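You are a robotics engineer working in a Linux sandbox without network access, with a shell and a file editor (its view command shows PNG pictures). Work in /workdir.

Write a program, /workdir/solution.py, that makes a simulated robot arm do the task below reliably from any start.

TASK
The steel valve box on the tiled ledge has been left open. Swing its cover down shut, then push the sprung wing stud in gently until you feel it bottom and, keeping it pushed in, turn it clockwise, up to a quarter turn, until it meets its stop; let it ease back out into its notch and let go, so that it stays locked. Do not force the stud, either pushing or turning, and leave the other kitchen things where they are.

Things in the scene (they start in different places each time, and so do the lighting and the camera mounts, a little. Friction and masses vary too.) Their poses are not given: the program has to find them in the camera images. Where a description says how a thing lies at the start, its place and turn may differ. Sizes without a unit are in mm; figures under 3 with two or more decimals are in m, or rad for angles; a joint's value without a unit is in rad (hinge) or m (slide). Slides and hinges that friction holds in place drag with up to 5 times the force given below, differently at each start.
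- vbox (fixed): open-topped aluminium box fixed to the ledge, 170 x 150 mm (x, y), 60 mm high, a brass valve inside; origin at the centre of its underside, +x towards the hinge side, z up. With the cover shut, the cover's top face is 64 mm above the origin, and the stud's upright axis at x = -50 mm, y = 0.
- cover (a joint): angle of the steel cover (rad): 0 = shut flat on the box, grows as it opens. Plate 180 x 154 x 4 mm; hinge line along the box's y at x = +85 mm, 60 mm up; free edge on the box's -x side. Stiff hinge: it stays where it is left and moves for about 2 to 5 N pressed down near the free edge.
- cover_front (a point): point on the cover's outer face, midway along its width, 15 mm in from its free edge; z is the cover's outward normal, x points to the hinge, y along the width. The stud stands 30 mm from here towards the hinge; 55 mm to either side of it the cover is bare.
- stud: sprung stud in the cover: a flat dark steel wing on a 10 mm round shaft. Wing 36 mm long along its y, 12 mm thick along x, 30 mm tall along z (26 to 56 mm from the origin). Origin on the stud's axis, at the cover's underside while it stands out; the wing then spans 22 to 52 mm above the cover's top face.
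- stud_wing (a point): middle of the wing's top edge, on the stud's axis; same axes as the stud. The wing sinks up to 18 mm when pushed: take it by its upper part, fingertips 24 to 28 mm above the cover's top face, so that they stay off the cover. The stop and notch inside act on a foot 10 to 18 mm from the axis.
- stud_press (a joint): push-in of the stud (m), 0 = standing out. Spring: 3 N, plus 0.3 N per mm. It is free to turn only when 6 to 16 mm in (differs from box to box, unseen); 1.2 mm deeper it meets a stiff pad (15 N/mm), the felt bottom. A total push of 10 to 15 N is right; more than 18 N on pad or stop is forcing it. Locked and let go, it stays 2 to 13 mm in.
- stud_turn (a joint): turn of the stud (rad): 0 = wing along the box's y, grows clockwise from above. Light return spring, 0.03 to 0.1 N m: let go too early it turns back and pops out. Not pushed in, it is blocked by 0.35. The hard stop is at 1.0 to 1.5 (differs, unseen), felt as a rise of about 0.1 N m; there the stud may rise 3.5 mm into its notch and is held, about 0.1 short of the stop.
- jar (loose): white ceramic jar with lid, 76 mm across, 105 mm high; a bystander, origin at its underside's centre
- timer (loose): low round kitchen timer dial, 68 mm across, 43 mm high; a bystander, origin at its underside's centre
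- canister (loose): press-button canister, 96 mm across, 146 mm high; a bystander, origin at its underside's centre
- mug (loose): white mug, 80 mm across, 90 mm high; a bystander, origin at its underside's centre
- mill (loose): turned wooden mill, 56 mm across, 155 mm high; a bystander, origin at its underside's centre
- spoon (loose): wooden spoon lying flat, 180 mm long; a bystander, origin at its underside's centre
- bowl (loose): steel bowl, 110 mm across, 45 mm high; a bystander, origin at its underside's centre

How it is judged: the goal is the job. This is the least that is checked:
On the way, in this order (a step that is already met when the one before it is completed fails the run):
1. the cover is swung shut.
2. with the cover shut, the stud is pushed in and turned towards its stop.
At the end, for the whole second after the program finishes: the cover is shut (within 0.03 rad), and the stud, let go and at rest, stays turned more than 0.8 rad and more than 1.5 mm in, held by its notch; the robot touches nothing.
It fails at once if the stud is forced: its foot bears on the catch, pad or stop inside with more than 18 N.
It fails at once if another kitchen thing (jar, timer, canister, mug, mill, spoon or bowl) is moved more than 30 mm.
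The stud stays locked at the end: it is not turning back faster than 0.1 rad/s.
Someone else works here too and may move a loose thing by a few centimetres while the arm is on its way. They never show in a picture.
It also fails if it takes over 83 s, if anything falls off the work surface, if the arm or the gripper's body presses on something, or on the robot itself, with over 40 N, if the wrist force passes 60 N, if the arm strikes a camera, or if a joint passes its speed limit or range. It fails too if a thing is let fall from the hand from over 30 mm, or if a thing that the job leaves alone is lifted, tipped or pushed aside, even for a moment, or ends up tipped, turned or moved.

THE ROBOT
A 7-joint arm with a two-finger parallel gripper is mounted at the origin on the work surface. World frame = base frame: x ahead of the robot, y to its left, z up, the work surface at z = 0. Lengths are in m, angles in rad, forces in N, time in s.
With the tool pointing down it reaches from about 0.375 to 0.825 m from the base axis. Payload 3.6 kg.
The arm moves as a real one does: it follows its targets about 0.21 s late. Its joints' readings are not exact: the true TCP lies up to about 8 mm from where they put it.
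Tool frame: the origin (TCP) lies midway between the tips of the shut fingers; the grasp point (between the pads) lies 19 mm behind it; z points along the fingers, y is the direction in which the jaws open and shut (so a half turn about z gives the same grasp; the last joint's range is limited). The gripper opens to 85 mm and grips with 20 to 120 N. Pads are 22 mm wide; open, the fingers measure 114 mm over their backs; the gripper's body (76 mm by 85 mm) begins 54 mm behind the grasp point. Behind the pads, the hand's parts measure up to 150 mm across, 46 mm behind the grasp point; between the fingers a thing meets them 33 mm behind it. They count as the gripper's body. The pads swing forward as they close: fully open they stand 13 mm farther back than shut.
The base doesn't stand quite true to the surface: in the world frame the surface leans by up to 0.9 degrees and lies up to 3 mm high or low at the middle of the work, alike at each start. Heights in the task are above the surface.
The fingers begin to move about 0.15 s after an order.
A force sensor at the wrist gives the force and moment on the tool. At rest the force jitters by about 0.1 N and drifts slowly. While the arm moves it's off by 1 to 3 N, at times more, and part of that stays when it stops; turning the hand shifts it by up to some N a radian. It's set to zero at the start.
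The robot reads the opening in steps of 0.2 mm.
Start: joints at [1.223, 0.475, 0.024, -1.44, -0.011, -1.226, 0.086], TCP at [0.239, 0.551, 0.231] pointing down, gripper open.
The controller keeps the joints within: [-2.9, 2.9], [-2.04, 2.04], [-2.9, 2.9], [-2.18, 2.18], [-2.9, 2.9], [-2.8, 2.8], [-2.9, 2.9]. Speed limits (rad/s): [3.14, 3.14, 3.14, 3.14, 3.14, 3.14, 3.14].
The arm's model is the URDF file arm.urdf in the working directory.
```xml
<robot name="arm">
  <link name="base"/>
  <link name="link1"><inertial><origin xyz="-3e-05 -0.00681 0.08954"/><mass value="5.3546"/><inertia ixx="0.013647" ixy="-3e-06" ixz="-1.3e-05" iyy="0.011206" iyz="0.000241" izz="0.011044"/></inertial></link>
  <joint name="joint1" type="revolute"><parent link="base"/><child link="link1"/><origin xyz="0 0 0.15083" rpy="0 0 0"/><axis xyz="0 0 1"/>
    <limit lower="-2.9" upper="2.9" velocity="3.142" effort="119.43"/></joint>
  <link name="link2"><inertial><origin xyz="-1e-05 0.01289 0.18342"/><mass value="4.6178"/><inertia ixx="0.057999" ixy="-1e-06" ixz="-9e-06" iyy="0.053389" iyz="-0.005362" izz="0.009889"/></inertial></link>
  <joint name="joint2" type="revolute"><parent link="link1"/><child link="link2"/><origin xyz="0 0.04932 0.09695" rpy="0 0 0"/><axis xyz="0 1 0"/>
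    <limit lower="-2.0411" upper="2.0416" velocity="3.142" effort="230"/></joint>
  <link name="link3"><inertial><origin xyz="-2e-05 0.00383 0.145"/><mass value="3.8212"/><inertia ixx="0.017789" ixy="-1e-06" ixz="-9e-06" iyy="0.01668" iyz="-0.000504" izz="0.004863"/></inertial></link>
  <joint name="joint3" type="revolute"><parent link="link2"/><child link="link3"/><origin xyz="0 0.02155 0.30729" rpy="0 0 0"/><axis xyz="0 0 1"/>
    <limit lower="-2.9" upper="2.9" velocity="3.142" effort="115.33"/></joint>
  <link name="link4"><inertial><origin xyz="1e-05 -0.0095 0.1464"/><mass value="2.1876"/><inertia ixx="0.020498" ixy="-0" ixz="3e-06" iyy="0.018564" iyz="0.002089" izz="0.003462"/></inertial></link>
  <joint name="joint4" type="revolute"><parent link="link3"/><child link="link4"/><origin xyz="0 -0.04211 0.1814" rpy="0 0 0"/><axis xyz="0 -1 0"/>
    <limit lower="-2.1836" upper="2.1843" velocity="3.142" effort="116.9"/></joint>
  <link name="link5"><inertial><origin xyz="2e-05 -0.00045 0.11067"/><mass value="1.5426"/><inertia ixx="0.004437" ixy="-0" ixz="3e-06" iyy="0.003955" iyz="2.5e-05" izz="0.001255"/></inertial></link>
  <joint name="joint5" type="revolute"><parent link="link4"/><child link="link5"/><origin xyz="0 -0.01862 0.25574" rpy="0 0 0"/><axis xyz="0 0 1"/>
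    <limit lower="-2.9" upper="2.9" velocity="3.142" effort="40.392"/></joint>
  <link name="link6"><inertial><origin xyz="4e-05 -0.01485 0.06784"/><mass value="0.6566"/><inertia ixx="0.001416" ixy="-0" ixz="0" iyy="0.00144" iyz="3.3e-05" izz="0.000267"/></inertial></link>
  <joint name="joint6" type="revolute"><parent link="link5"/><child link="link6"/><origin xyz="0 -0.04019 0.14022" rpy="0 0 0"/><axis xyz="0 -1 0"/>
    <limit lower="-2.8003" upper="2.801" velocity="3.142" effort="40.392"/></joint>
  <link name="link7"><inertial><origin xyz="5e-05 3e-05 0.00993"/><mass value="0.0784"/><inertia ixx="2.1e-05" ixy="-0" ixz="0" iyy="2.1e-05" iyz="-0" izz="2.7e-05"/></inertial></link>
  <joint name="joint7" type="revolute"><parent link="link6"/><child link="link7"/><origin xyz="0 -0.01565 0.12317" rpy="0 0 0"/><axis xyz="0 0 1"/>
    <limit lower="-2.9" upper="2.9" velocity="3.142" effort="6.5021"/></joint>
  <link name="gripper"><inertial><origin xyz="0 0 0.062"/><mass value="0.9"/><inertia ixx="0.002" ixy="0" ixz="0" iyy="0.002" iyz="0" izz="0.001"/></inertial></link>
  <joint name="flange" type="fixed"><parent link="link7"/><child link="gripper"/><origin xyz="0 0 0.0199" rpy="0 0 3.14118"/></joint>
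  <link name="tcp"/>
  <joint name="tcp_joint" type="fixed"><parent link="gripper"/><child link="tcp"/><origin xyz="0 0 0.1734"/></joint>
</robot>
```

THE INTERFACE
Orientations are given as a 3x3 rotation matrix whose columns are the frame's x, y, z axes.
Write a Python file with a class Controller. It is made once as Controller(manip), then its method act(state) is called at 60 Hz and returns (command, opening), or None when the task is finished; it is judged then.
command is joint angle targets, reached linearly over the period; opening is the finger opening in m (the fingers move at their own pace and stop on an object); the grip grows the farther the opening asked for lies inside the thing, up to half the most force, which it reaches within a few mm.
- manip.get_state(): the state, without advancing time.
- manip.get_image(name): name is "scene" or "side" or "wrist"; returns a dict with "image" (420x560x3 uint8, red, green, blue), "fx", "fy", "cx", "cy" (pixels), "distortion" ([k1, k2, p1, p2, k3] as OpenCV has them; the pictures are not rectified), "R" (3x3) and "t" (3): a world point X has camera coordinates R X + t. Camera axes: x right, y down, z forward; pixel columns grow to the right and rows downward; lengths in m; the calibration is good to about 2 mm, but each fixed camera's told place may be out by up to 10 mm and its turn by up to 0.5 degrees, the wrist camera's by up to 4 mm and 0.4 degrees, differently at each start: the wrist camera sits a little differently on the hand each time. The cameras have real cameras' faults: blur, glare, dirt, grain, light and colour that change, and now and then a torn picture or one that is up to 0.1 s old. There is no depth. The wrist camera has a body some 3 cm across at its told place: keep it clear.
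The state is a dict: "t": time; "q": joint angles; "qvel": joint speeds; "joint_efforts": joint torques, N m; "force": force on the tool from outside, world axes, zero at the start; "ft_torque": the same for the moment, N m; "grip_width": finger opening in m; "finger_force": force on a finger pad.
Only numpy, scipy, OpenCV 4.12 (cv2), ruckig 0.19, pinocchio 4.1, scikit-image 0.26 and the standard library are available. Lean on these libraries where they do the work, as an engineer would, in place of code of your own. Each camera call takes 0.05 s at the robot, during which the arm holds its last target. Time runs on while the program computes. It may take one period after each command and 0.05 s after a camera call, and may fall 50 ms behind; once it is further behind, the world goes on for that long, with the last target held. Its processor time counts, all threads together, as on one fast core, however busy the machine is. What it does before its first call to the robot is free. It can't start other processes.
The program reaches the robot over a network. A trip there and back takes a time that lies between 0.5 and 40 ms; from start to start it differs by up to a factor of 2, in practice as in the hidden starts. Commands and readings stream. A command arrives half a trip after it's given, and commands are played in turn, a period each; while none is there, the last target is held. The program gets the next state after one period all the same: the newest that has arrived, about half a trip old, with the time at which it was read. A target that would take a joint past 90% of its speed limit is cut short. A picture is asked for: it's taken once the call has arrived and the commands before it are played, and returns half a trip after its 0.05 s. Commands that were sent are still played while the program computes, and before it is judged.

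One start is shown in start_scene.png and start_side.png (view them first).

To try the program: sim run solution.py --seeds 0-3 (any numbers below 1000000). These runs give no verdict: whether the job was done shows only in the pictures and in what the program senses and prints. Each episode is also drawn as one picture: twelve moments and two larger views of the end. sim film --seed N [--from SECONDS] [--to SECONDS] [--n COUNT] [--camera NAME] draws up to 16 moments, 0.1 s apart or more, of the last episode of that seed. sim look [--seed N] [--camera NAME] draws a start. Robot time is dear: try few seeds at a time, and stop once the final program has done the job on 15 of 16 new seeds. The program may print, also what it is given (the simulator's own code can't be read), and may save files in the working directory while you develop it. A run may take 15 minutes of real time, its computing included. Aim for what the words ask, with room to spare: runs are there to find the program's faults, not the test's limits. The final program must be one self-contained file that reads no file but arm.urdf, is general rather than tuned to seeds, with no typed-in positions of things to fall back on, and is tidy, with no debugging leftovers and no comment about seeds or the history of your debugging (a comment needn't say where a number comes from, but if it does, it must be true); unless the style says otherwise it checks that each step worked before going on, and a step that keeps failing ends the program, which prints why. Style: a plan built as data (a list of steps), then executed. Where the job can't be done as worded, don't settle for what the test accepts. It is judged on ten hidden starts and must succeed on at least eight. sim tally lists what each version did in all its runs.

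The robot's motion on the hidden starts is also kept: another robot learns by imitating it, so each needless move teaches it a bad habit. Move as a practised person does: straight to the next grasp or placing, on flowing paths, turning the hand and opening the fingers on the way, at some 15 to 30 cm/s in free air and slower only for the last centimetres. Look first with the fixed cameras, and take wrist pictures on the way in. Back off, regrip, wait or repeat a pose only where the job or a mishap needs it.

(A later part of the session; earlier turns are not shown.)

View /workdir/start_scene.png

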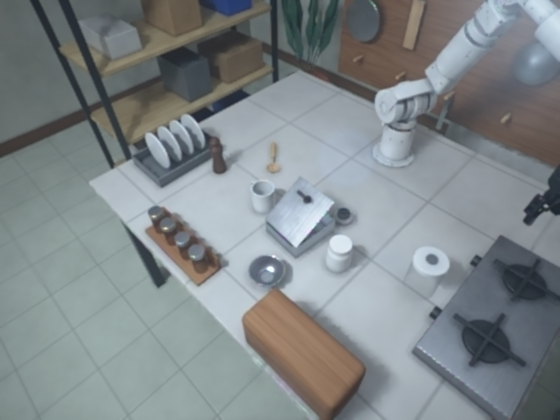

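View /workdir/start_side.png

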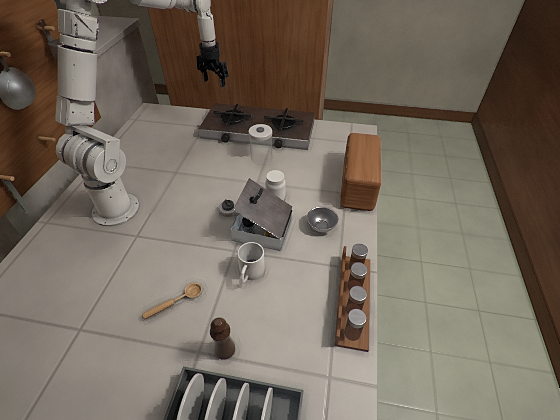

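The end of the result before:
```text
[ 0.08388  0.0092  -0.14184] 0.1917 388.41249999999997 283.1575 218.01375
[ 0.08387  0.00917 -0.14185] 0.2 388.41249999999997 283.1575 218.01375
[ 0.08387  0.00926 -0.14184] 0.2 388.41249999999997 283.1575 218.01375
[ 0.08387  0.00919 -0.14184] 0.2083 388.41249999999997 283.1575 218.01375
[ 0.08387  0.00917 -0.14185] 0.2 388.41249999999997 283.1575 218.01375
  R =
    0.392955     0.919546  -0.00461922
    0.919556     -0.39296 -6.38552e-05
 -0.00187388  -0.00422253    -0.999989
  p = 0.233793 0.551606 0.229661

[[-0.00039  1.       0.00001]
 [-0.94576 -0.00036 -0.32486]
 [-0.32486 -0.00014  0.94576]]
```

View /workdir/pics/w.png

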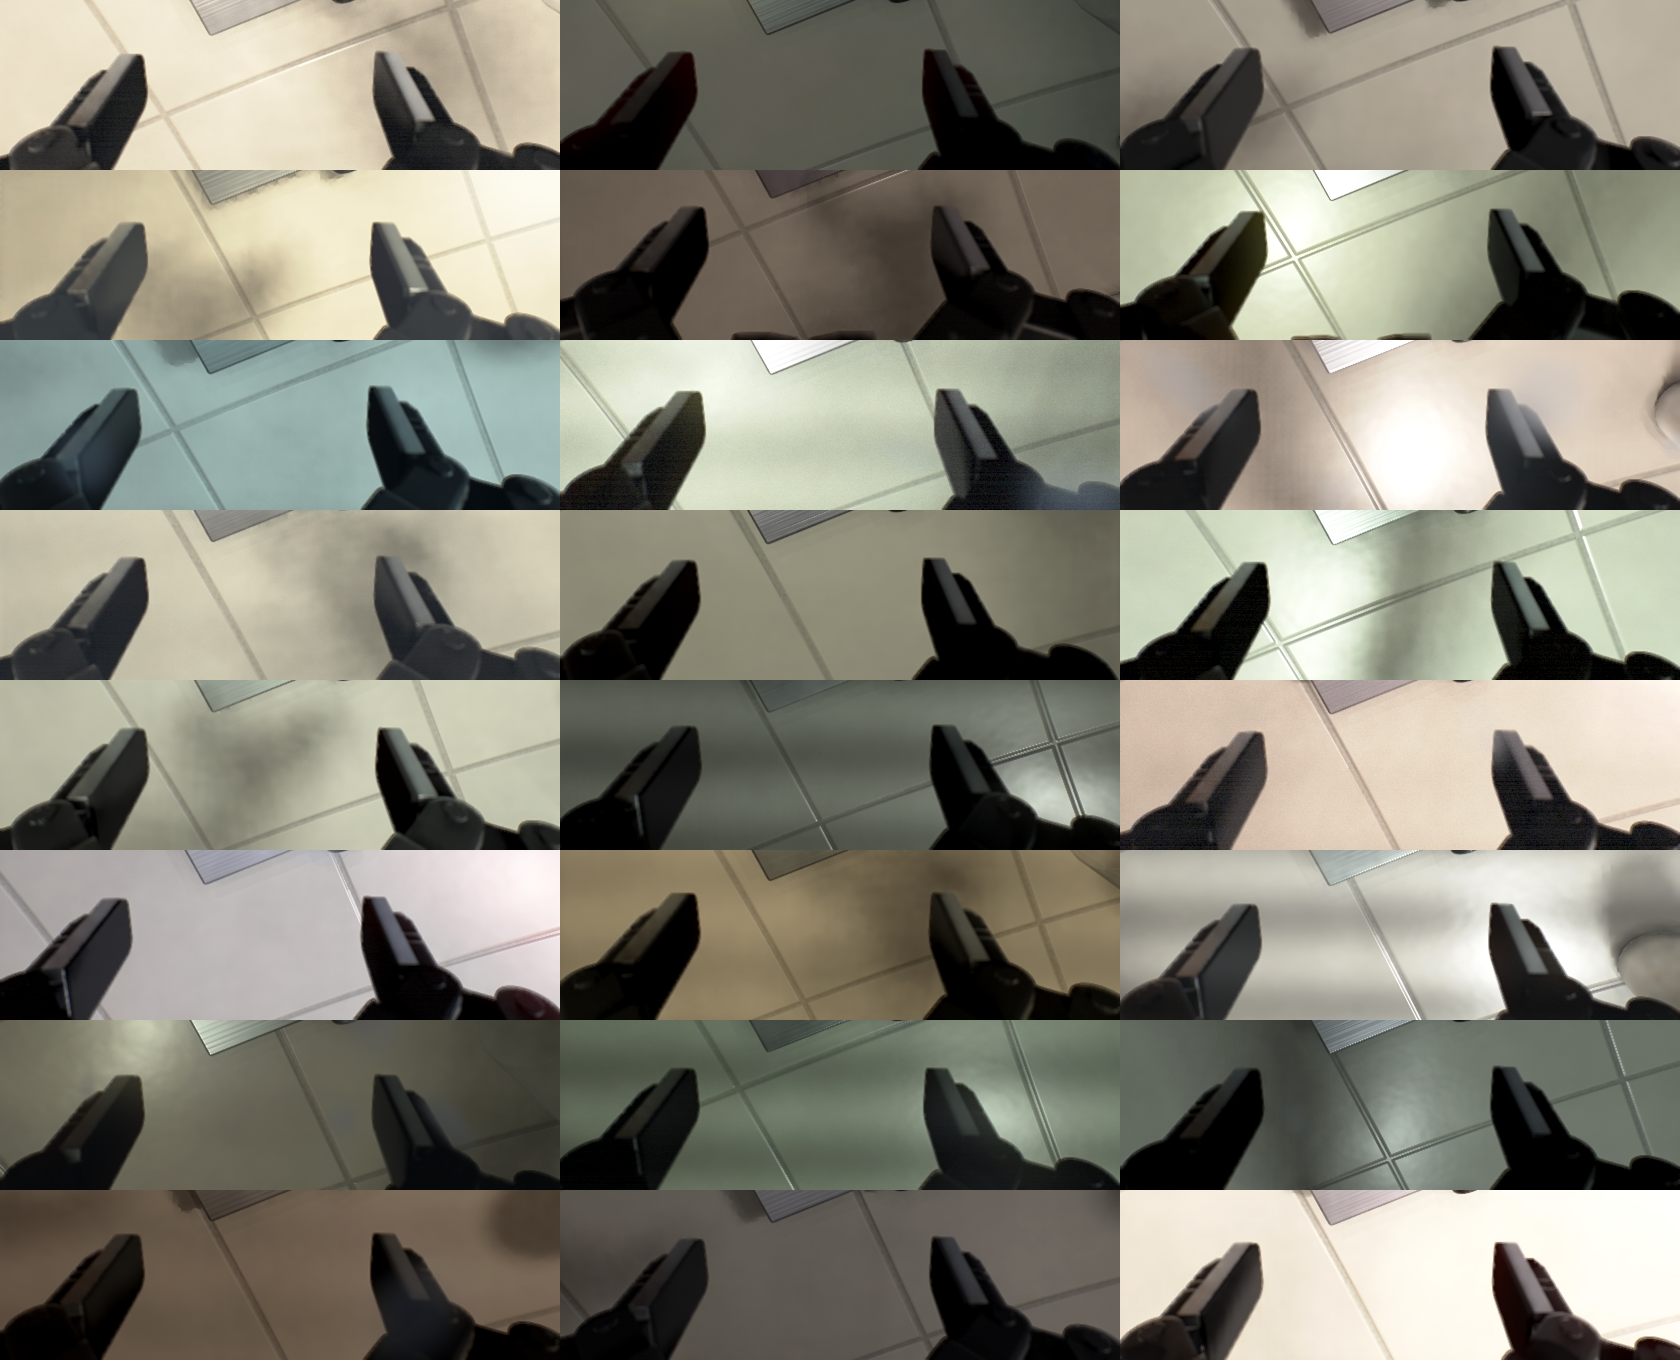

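```bash
cd /workdir; cat > dev/probe1.py <<'E'
import numpy as np, cv2, pickle, os, pinocchio as pin
from scipy.spatial.transform import Rotation as Rot
from ruckig import Ruckig, InputParameter, Trajectory
E
sed -n '2,/^if __name__/p' dev/vis0.py | sed '$d' >> dev/probe1.py
cat >> dev/probe1.py <<'E'
DT=1/60
R0=np.array([[0,1,0],[1,0,0],[0,0,-1.]])
def rot(yaw,tilt): return Rot.from_euler('ZY',[yaw,tilt]).as_matrix()@R0
class Controller:
    def __init__(s,m):
        s.m=m;s.M=pin.buildModelFromUrdf('arm.urdf');s.D=s.M.createData();s.f=s.M.getFrameId('tcp')
        s.g=s.run();s.log=[];s.pics=[];s.open=.085;s.tag=''
    def fk(s,q):
        pin.framesForwardKinematics(s.M,s.D,q);T=s.D.oMf[s.f];return T.translation.copy(),T.rotation.copy()
    def ik(s,p):
        q=s.q.copy();R=rot(p[3],p[4])
        for i in range(3):
            x,r=s.fk(q);e=np.r_[p[:3]-x,pin.log3(R@r.T)]
            J=pin.computeFrameJacobian(s.M,s.D,q,s.f,pin.LOCAL_WORLD_ALIGNED)
            Ji=np.linalg.pinv(J);n=np.zeros(7);n[2]=-.02*q[2]*(i==0)
            q=q+Ji@e+n-Ji@(J@n)
        s.q=q;s.p=np.array(p);return q,s.open
    def act(s,st):
        s.st=st;r=next(s.g,None)
        if r is None:
            pickle.dump(dict(log=s.log,pics=s.pics,b=s.b),open('data/p1_%.2f_%.2f.pkl'%tuple(s.b[:2]),'wb'));return None
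        s.log.append(dict(st,cmd=s.p.copy(),qc=s.q.copy(),x=s.fk(st['q'])[0],tag=s.tag))
        return r
    def pic(s,n='wrist'):
        c=s.m.get_image(n);c.update(name=n,tag=s.tag,state=s.m.get_state());s.pics.append(c);return c
    def move(s,p,v=.25,shots=()):
        i=InputParameter(5);i.current_position=list(s.p);i.target_position=list(p)
        i.max_velocity=[v]*3+[1,1];i.max_acceleration=[.6]*3+[2,2];i.max_jerk=[3]*3+[10,10]
        t=Trajectory(5);Ruckig(5).calculate(i,t);shots=list(shots)
        for k in np.arange(DT,t.duration+DT,DT):
            yield s.ik(np.array(t.at_time(min(k,t.duration))[0]))
            if shots and t.duration-k<shots[0]: shots.pop(0);s.pic()
    def wait(s,T):
        for k in range(int(T*60)): yield s.q,s.open
    def run(s):
        s.q=s.st['q'].copy();x,R=s.fk(s.q);s.p=np.r_[x,np.arctan2(R[1,1],R[0,1]),0]
        s.tag='start'
        V=[View(s.pic(n)) for n in('scene','side')];s.pic()
        M=[v.maps(3) for v in V]
        P=np.stack(np.meshgrid(np.arange(.38,.82,.018),np.arange(-.35,.35,.018),np.arange(-1.05,1.1,.15),np.arange(.15,1.3,.15),indexing='ij'),-1).reshape(-1,4)
        C=cover_pts(P,COVER);S=sum(score(v,m,C) for v,m in zip(V,M));b=P[np.argmax(S)]
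        P=b+np.stack(np.meshgrid(*[np.linspace(-a,a,9) for a in(.018,.018,.15,.15)],indexing='ij'),-1).reshape(-1,4)
        C=cover_pts(P,COVER);S=sum(score(v,m,C,12) for v,m in zip(V,M));b=P[np.argsort(-S)[:30]].mean(0);s.b=b;print(b,s.st['t'])
        def pt(th,h,x=-.072,y=-.05): return np.r_[cover_pts(np.array([[b[0],b[1],b[2],th]]),np.array([[x,y,.064+h]]))[0,0],b[2],max(th,0)*.5]
        s.tag='rise';yield from s.move(np.r_[s.p[:2],.28,s.p[3:]])
        s.open=0;s.tag='go'
        h=pt(b[3],.08);h[2]=max(h[2],.27)
        yield from s.move(h,shots=(1.0,.6,.3))
        s.tag='hover';yield from s.wait(.6);s.pic()
        s.tag='near';yield from s.move(pt(b[3],.03),.1);yield from s.wait(.5);s.pic()
        f0=s.st['force'].copy()
        s.tag='push';yield from s.move(pt(b[3]+.1,0),.05)
        th=b[3]+.1;base=None
        while th>-.12:
            th-=DT*(.4 if th>.2 else .04)
            yield s.ik(pt(th,0))
            F=np.linalg.norm(s.st['force']-f0)
            if th>.13: base=F
            if F>base+8 or F>38: break
        s.tag='stop';yield from s.wait(.6);s.pic();z=s.fk(s.st['q'])[0][2];print('shut',th,z,base,s.st['force'])
        s.tag='up';p=s.p.copy();p[2]=z+.075;p[4]=0;yield from s.move(p,.15);s.open=.04;yield from s.wait(.5);s.pic()
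        s.tag='over';p=pt(0,0,-.05,0);p[2]=z+.075;yield from s.move(p,.15);yield from s.wait(.5);s.pic()
        s.tag='high';p[2]+=.04;yield from s.move(p,.15);yield from s.wait(.5);s.pic()
E
time sim run dev/probe1.py --seeds 0-3
```

```text
seed 0: ran (20.66 s, 0.42 s of it while the program computed)
  peaks (forces smoothed over 0.04 s; joint_speed as a share of its limit): {'wrist_N': 18.33, 'joint_speed': 0.21}
  printed:
    [ 0.58175 -0.086   -0.39375  0.7175 ] 0.0
    shut -0.0005000000000023474 0.06589220920292885 3.8897990371942517 [-0.65366425 -0.38405774 18.25204316]
seed 1: ran (19.06 s, 0.42 s of it while the program computed)
  peaks (forces smoothed over 0.04 s; joint_speed as a share of its limit): {'wrist_N': 18.83, 'joint_speed': 0.28}
  printed:
    [0.60125 0.1621  0.06625 0.4625 ] 0.0
    shut 0.011833333333332627 0.06783656209363148 5.06112033840844 [ 0.39194976  3.93822459 18.97501649]
seed 2: ran (20.11 s, 0.42 s of it while the program computed)
  peaks (forces smoothed over 0.04 s; joint_speed as a share of its limit): {'wrist_N': 19.39, 'joint_speed': 0.22}
  printed:
    [ 0.58025 -0.04475 -0.23625  0.435  ] 0.0
    shut 0.0009999999999995217 0.06618100437754984 5.004201411152283 [ 0.32028709  0.48801119 19.29387024]
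seed 3: ran (20.42 s, 0.43 s of it while the program computed)
  peaks (forces smoothed over 0.04 s; joint_speed as a share of its limit): {'wrist_N': 19.4, 'joint_speed': 0.25}
  printed:
    [ 0.554   -0.0857   0.15625  0.38625] 0.0
    shut -0.002416666666666886 0.06547861079172607 4.742096405586634 [-0.31418592  2.16966117 18.85531607]
seed 0 drawn, picture: /workdir/pics/film_28_0.png
seed 1 drawn, picture: /workdir/pics/film_28_1.png
seed 2 drawn, picture: /workdir/pics/film_28_2.png
seed 3 drawn, picture: /workdir/pics/film_28_3.png
4 run

real	1m4.810s
user	0m0.038s
sys	0m0.011s
```

```bash
cd /workdir; ls data/p1*; python3 -c "import matplotlib" ; cat > dev/show1.py <<'E'
import pickle,glob,cv2,numpy as np
for j,f in enumerate(sorted(glob.glob('data/p1_*'))):
    d=pickle.load(open(f,'rb'))
    T=[cv2.putText(p['image'].copy(),p['tag'],(5,20),0,.7,(255,0,0),2) for p in d['pics'][3:]]
    cv2.imwrite('pics/p1_%d.png'%j,np.vstack([np.hstack(T[i:i+3]) for i in range(0,9,3)])[...,::-1])
E
python3 dev/show1.py
```

View /workdir/pics/film_28_0.png

View /workdir/pics/p1_2.png

View /workdir/pics/p1_3.png

```text
data/p1_0.55_-0.09.pkl
data/p1_0.58_-0.04.pkl
data/p1_0.58_-0.09.pkl
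data/p1_0.60_0.16.pkl
Traceback (most recent call last):
  File "<string>", line 1, in <module>
    import matplotlib
ModuleNotFoundError: No module named 'matplotlib'
```

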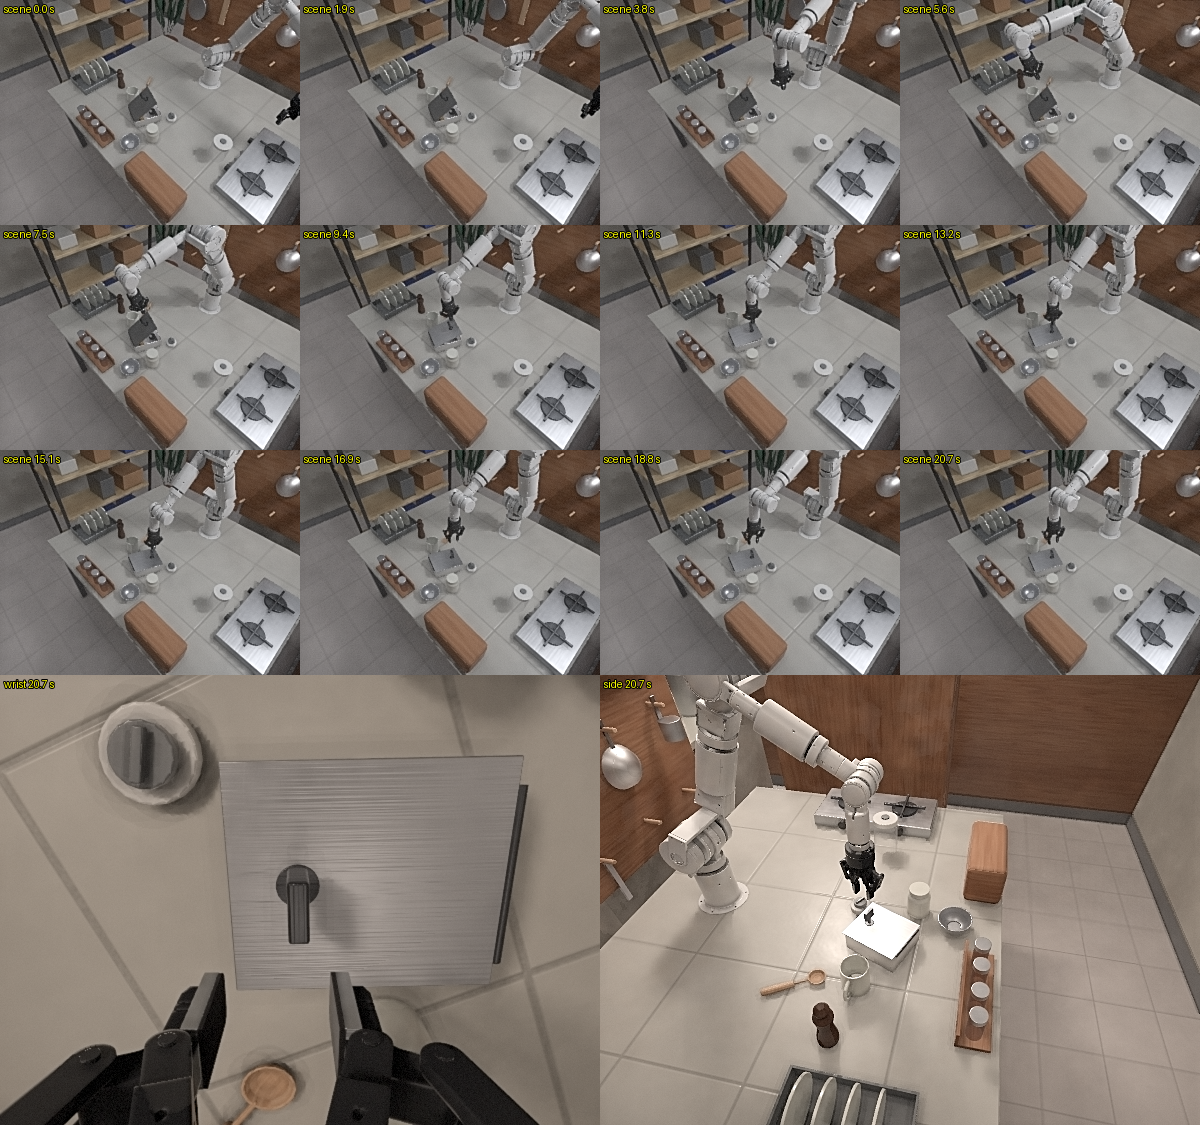

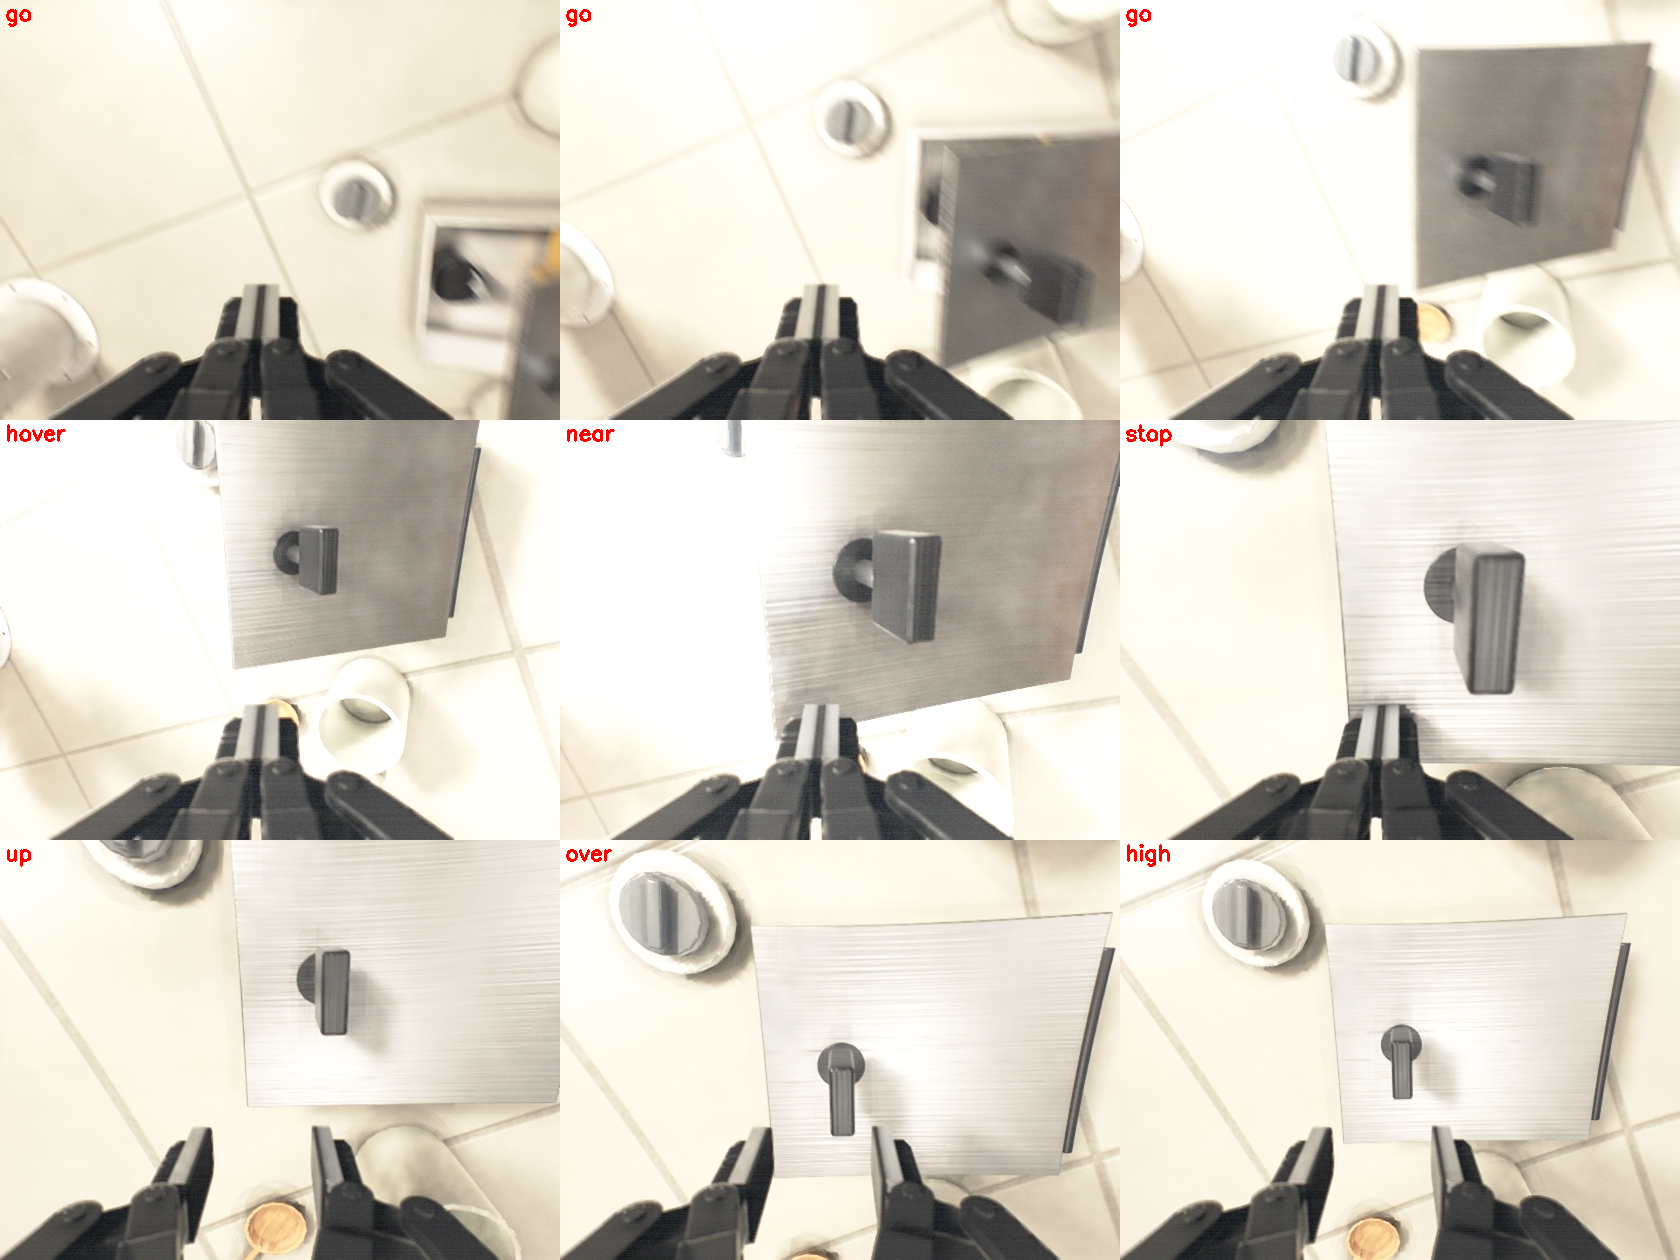

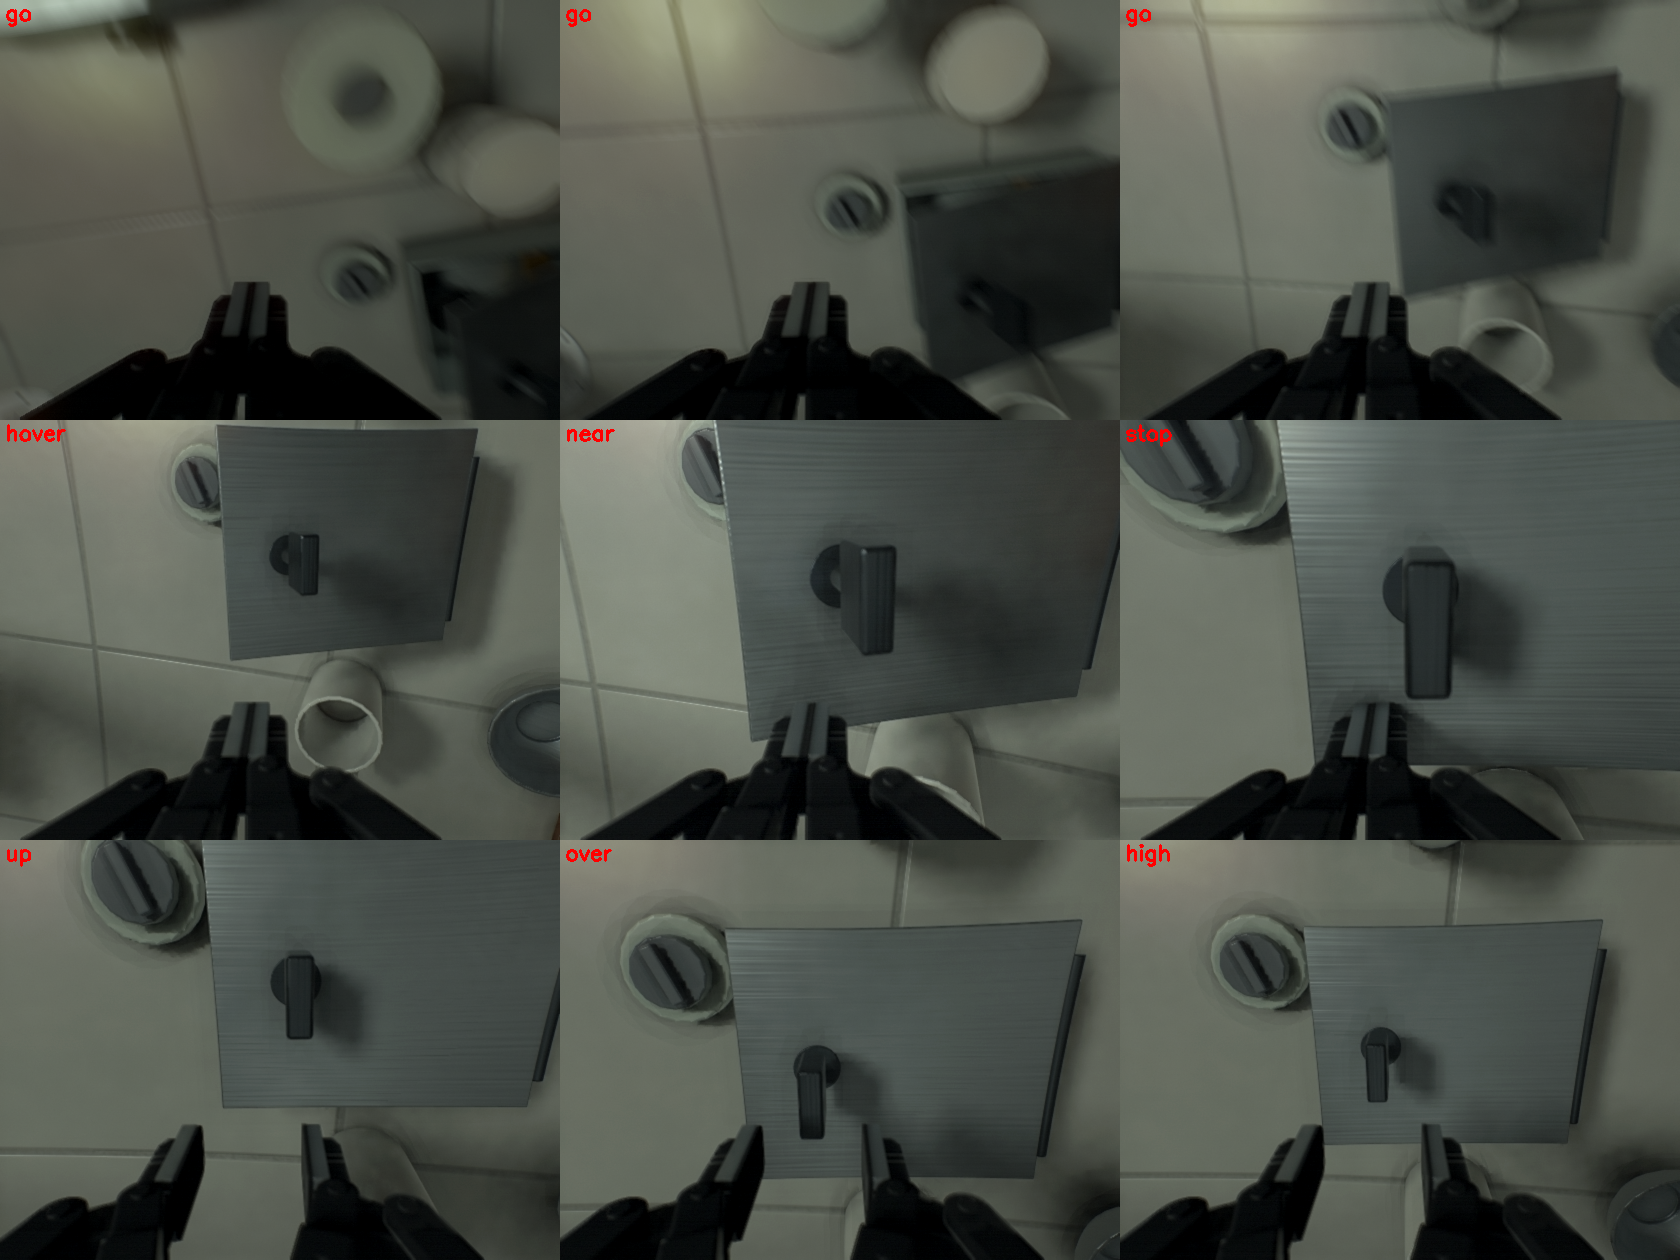

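```bash
cd /workdir; cat > dev/plot.py <<'E'
import cv2,numpy as np
COL=[(200,0,0),(0,140,0),(0,0,220),(0,140,200),(150,0,150),(0,0,0)]
def panel(t,ys,title,W=900,H=220,marks=()):
    im=np.full((H,W,3),255,np.uint8);ys=[np.asarray(y,float) for y in ys]
    lo=min(np.nanmin(y) for y in ys);hi=max(np.nanmax(y) for y in ys)+1e-9
    X=lambda a:50+(a-t[0])/(t[-1]-t[0])*(W-55);Y=lambda a:H-15-(a-lo)/(hi-lo)*(H-30)
    def ticks(a,b,n):
        s=10**np.floor(np.log10((b-a)/n));s*=[k for k in(1,2,5,10) if (b-a)/(s*k)<=n][0];return np.arange(np.ceil(a/s)*s,b,s)
    for v in ticks(lo,hi,8): cv2.line(im,(50,int(Y(v))),(W,int(Y(v))),(225,)*3);cv2.putText(im,'%.4g'%round(v,6),(0,int(Y(v))+4),0,.38,(0,0,0))
    for v in ticks(t[0],t[-1],16): cv2.line(im,(int(X(v)),0),(int(X(v)),H-12),(225,)*3);cv2.putText(im,'%.4g'%v,(int(X(v))-8,H-2),0,.38,(0,0,0))
    for i,(a,n) in enumerate(marks): cv2.line(im,(int(X(a)),0),(int(X(a)),H),(150,150,255));cv2.putText(im,n[:12],(int(X(a))+2,24+10*(i%3)),0,.33,(100,100,200))
    for y,c in zip(ys,COL): cv2.polylines(im,[np.c_[X(t)*8,Y(y)*8].astype(np.int32)],False,c,1,cv2.LINE_AA,3)
    cv2.putText(im,title,(55,12),0,.45,(0,0,0));return im
E
cat > dev/dyn.py <<'E'
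import sys;sys.path.insert(0,'dev')
from plot import *
import pickle,glob
cols=[]
for f in sorted(glob.glob('data/p1_*'))[2:]:
    L=pickle.load(open(f,'rb'))['log'];g=lambda k:np.array([l[k] for l in L]);t=g('t');tag=g('tag')
    mk=[(t[i],tag[i]) for i in range(1,len(t)) if tag[i]!=tag[i-1]]
    i=np.where(tag=='stop')[0][0];s=slice(i-60,i+50)
    cols.append(np.vstack([panel(t,g('force').T,'F',marks=mk),panel(t,g('ft_torque').T,'T'),panel(t,[g('grip_width'),g('finger_force')/1000],'grip'),panel(t,(g('cmd')[:,:3]-g('x')).T*1000,'err'),
      panel(t[s],[g('cmd')[s,2]*1000,g('x')[s,2]*1000],'z'),panel(t[s],g('force')[s].T,'F')]))
    print(np.unique(np.diff(t).round(4),return_counts=True))
    for k in ('hover','stop','over','high'):
        j=np.where(tag==k)[0][-1];print(k,((L[j]['cmd'][:3]-L[j]['x'])*1000).round(2),((L[j]['qc']-L[j]['q'])*1000).round(2),L[j]['force'].round(2))
cv2.imwrite('pics/d.png',np.hstack(cols))
E
python3 dev/dyn.py
```

View /workdir/pics/d.png

```text
(array([0.0166, 0.0167, 0.0833, 0.0834, 0.6333]), array([360, 718,   4,   4,   1]))
hover [-0.55 -2.38 -0.16] [-3.85  0.51 -0.21  0.33 -0.14 -0.32  0.49] [-0.66  0.16  0.54]
stop [ 0.02 -0.04 -1.97] [-2.    2.71  0.25 -1.65  4.05  5.54 -0.22] [-0.88 -0.32 18.24]
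over [-0.13 -0.4  -0.04] [-0.86  0.18  0.11  0.2  -0.   -0.55 -0.01] [-0.55  0.34 -0.28]
high [0.1  0.41 0.15] [ 0.79 -0.2  -0.1   0.14  0.14 -0.09 -0.03] [ 0.02  0.08 -0.29]
(array([0.0166, 0.0167, 0.0833, 0.0834, 0.0916, 0.6417]), array([325, 655,   3,   2,   3,   1]))
hover [ 0.63 -3.31 -0.11] [-5.11  0.33 -0.54  0.12 -0.18 -0.1   0.05] [ 1.65  1.38 -0.69]
stop [-0.18 -0.18 -1.98] [ 0.42  2.89 -0.37 -1.61 -0.56  3.96  0.15] [ 0.44  4.07 19.02]
over [ 0.06 -0.53 -0.04] [-0.99  0.16  0.09  0.15 -0.   -0.51  0.04] [0.9  1.25 0.22]
high [-0.02  0.19  0.17] [ 0.44 -0.21 -0.25  0.14  0.22 -0.09 -0.03] [ 1.16  1.53 -0.2 ]
```

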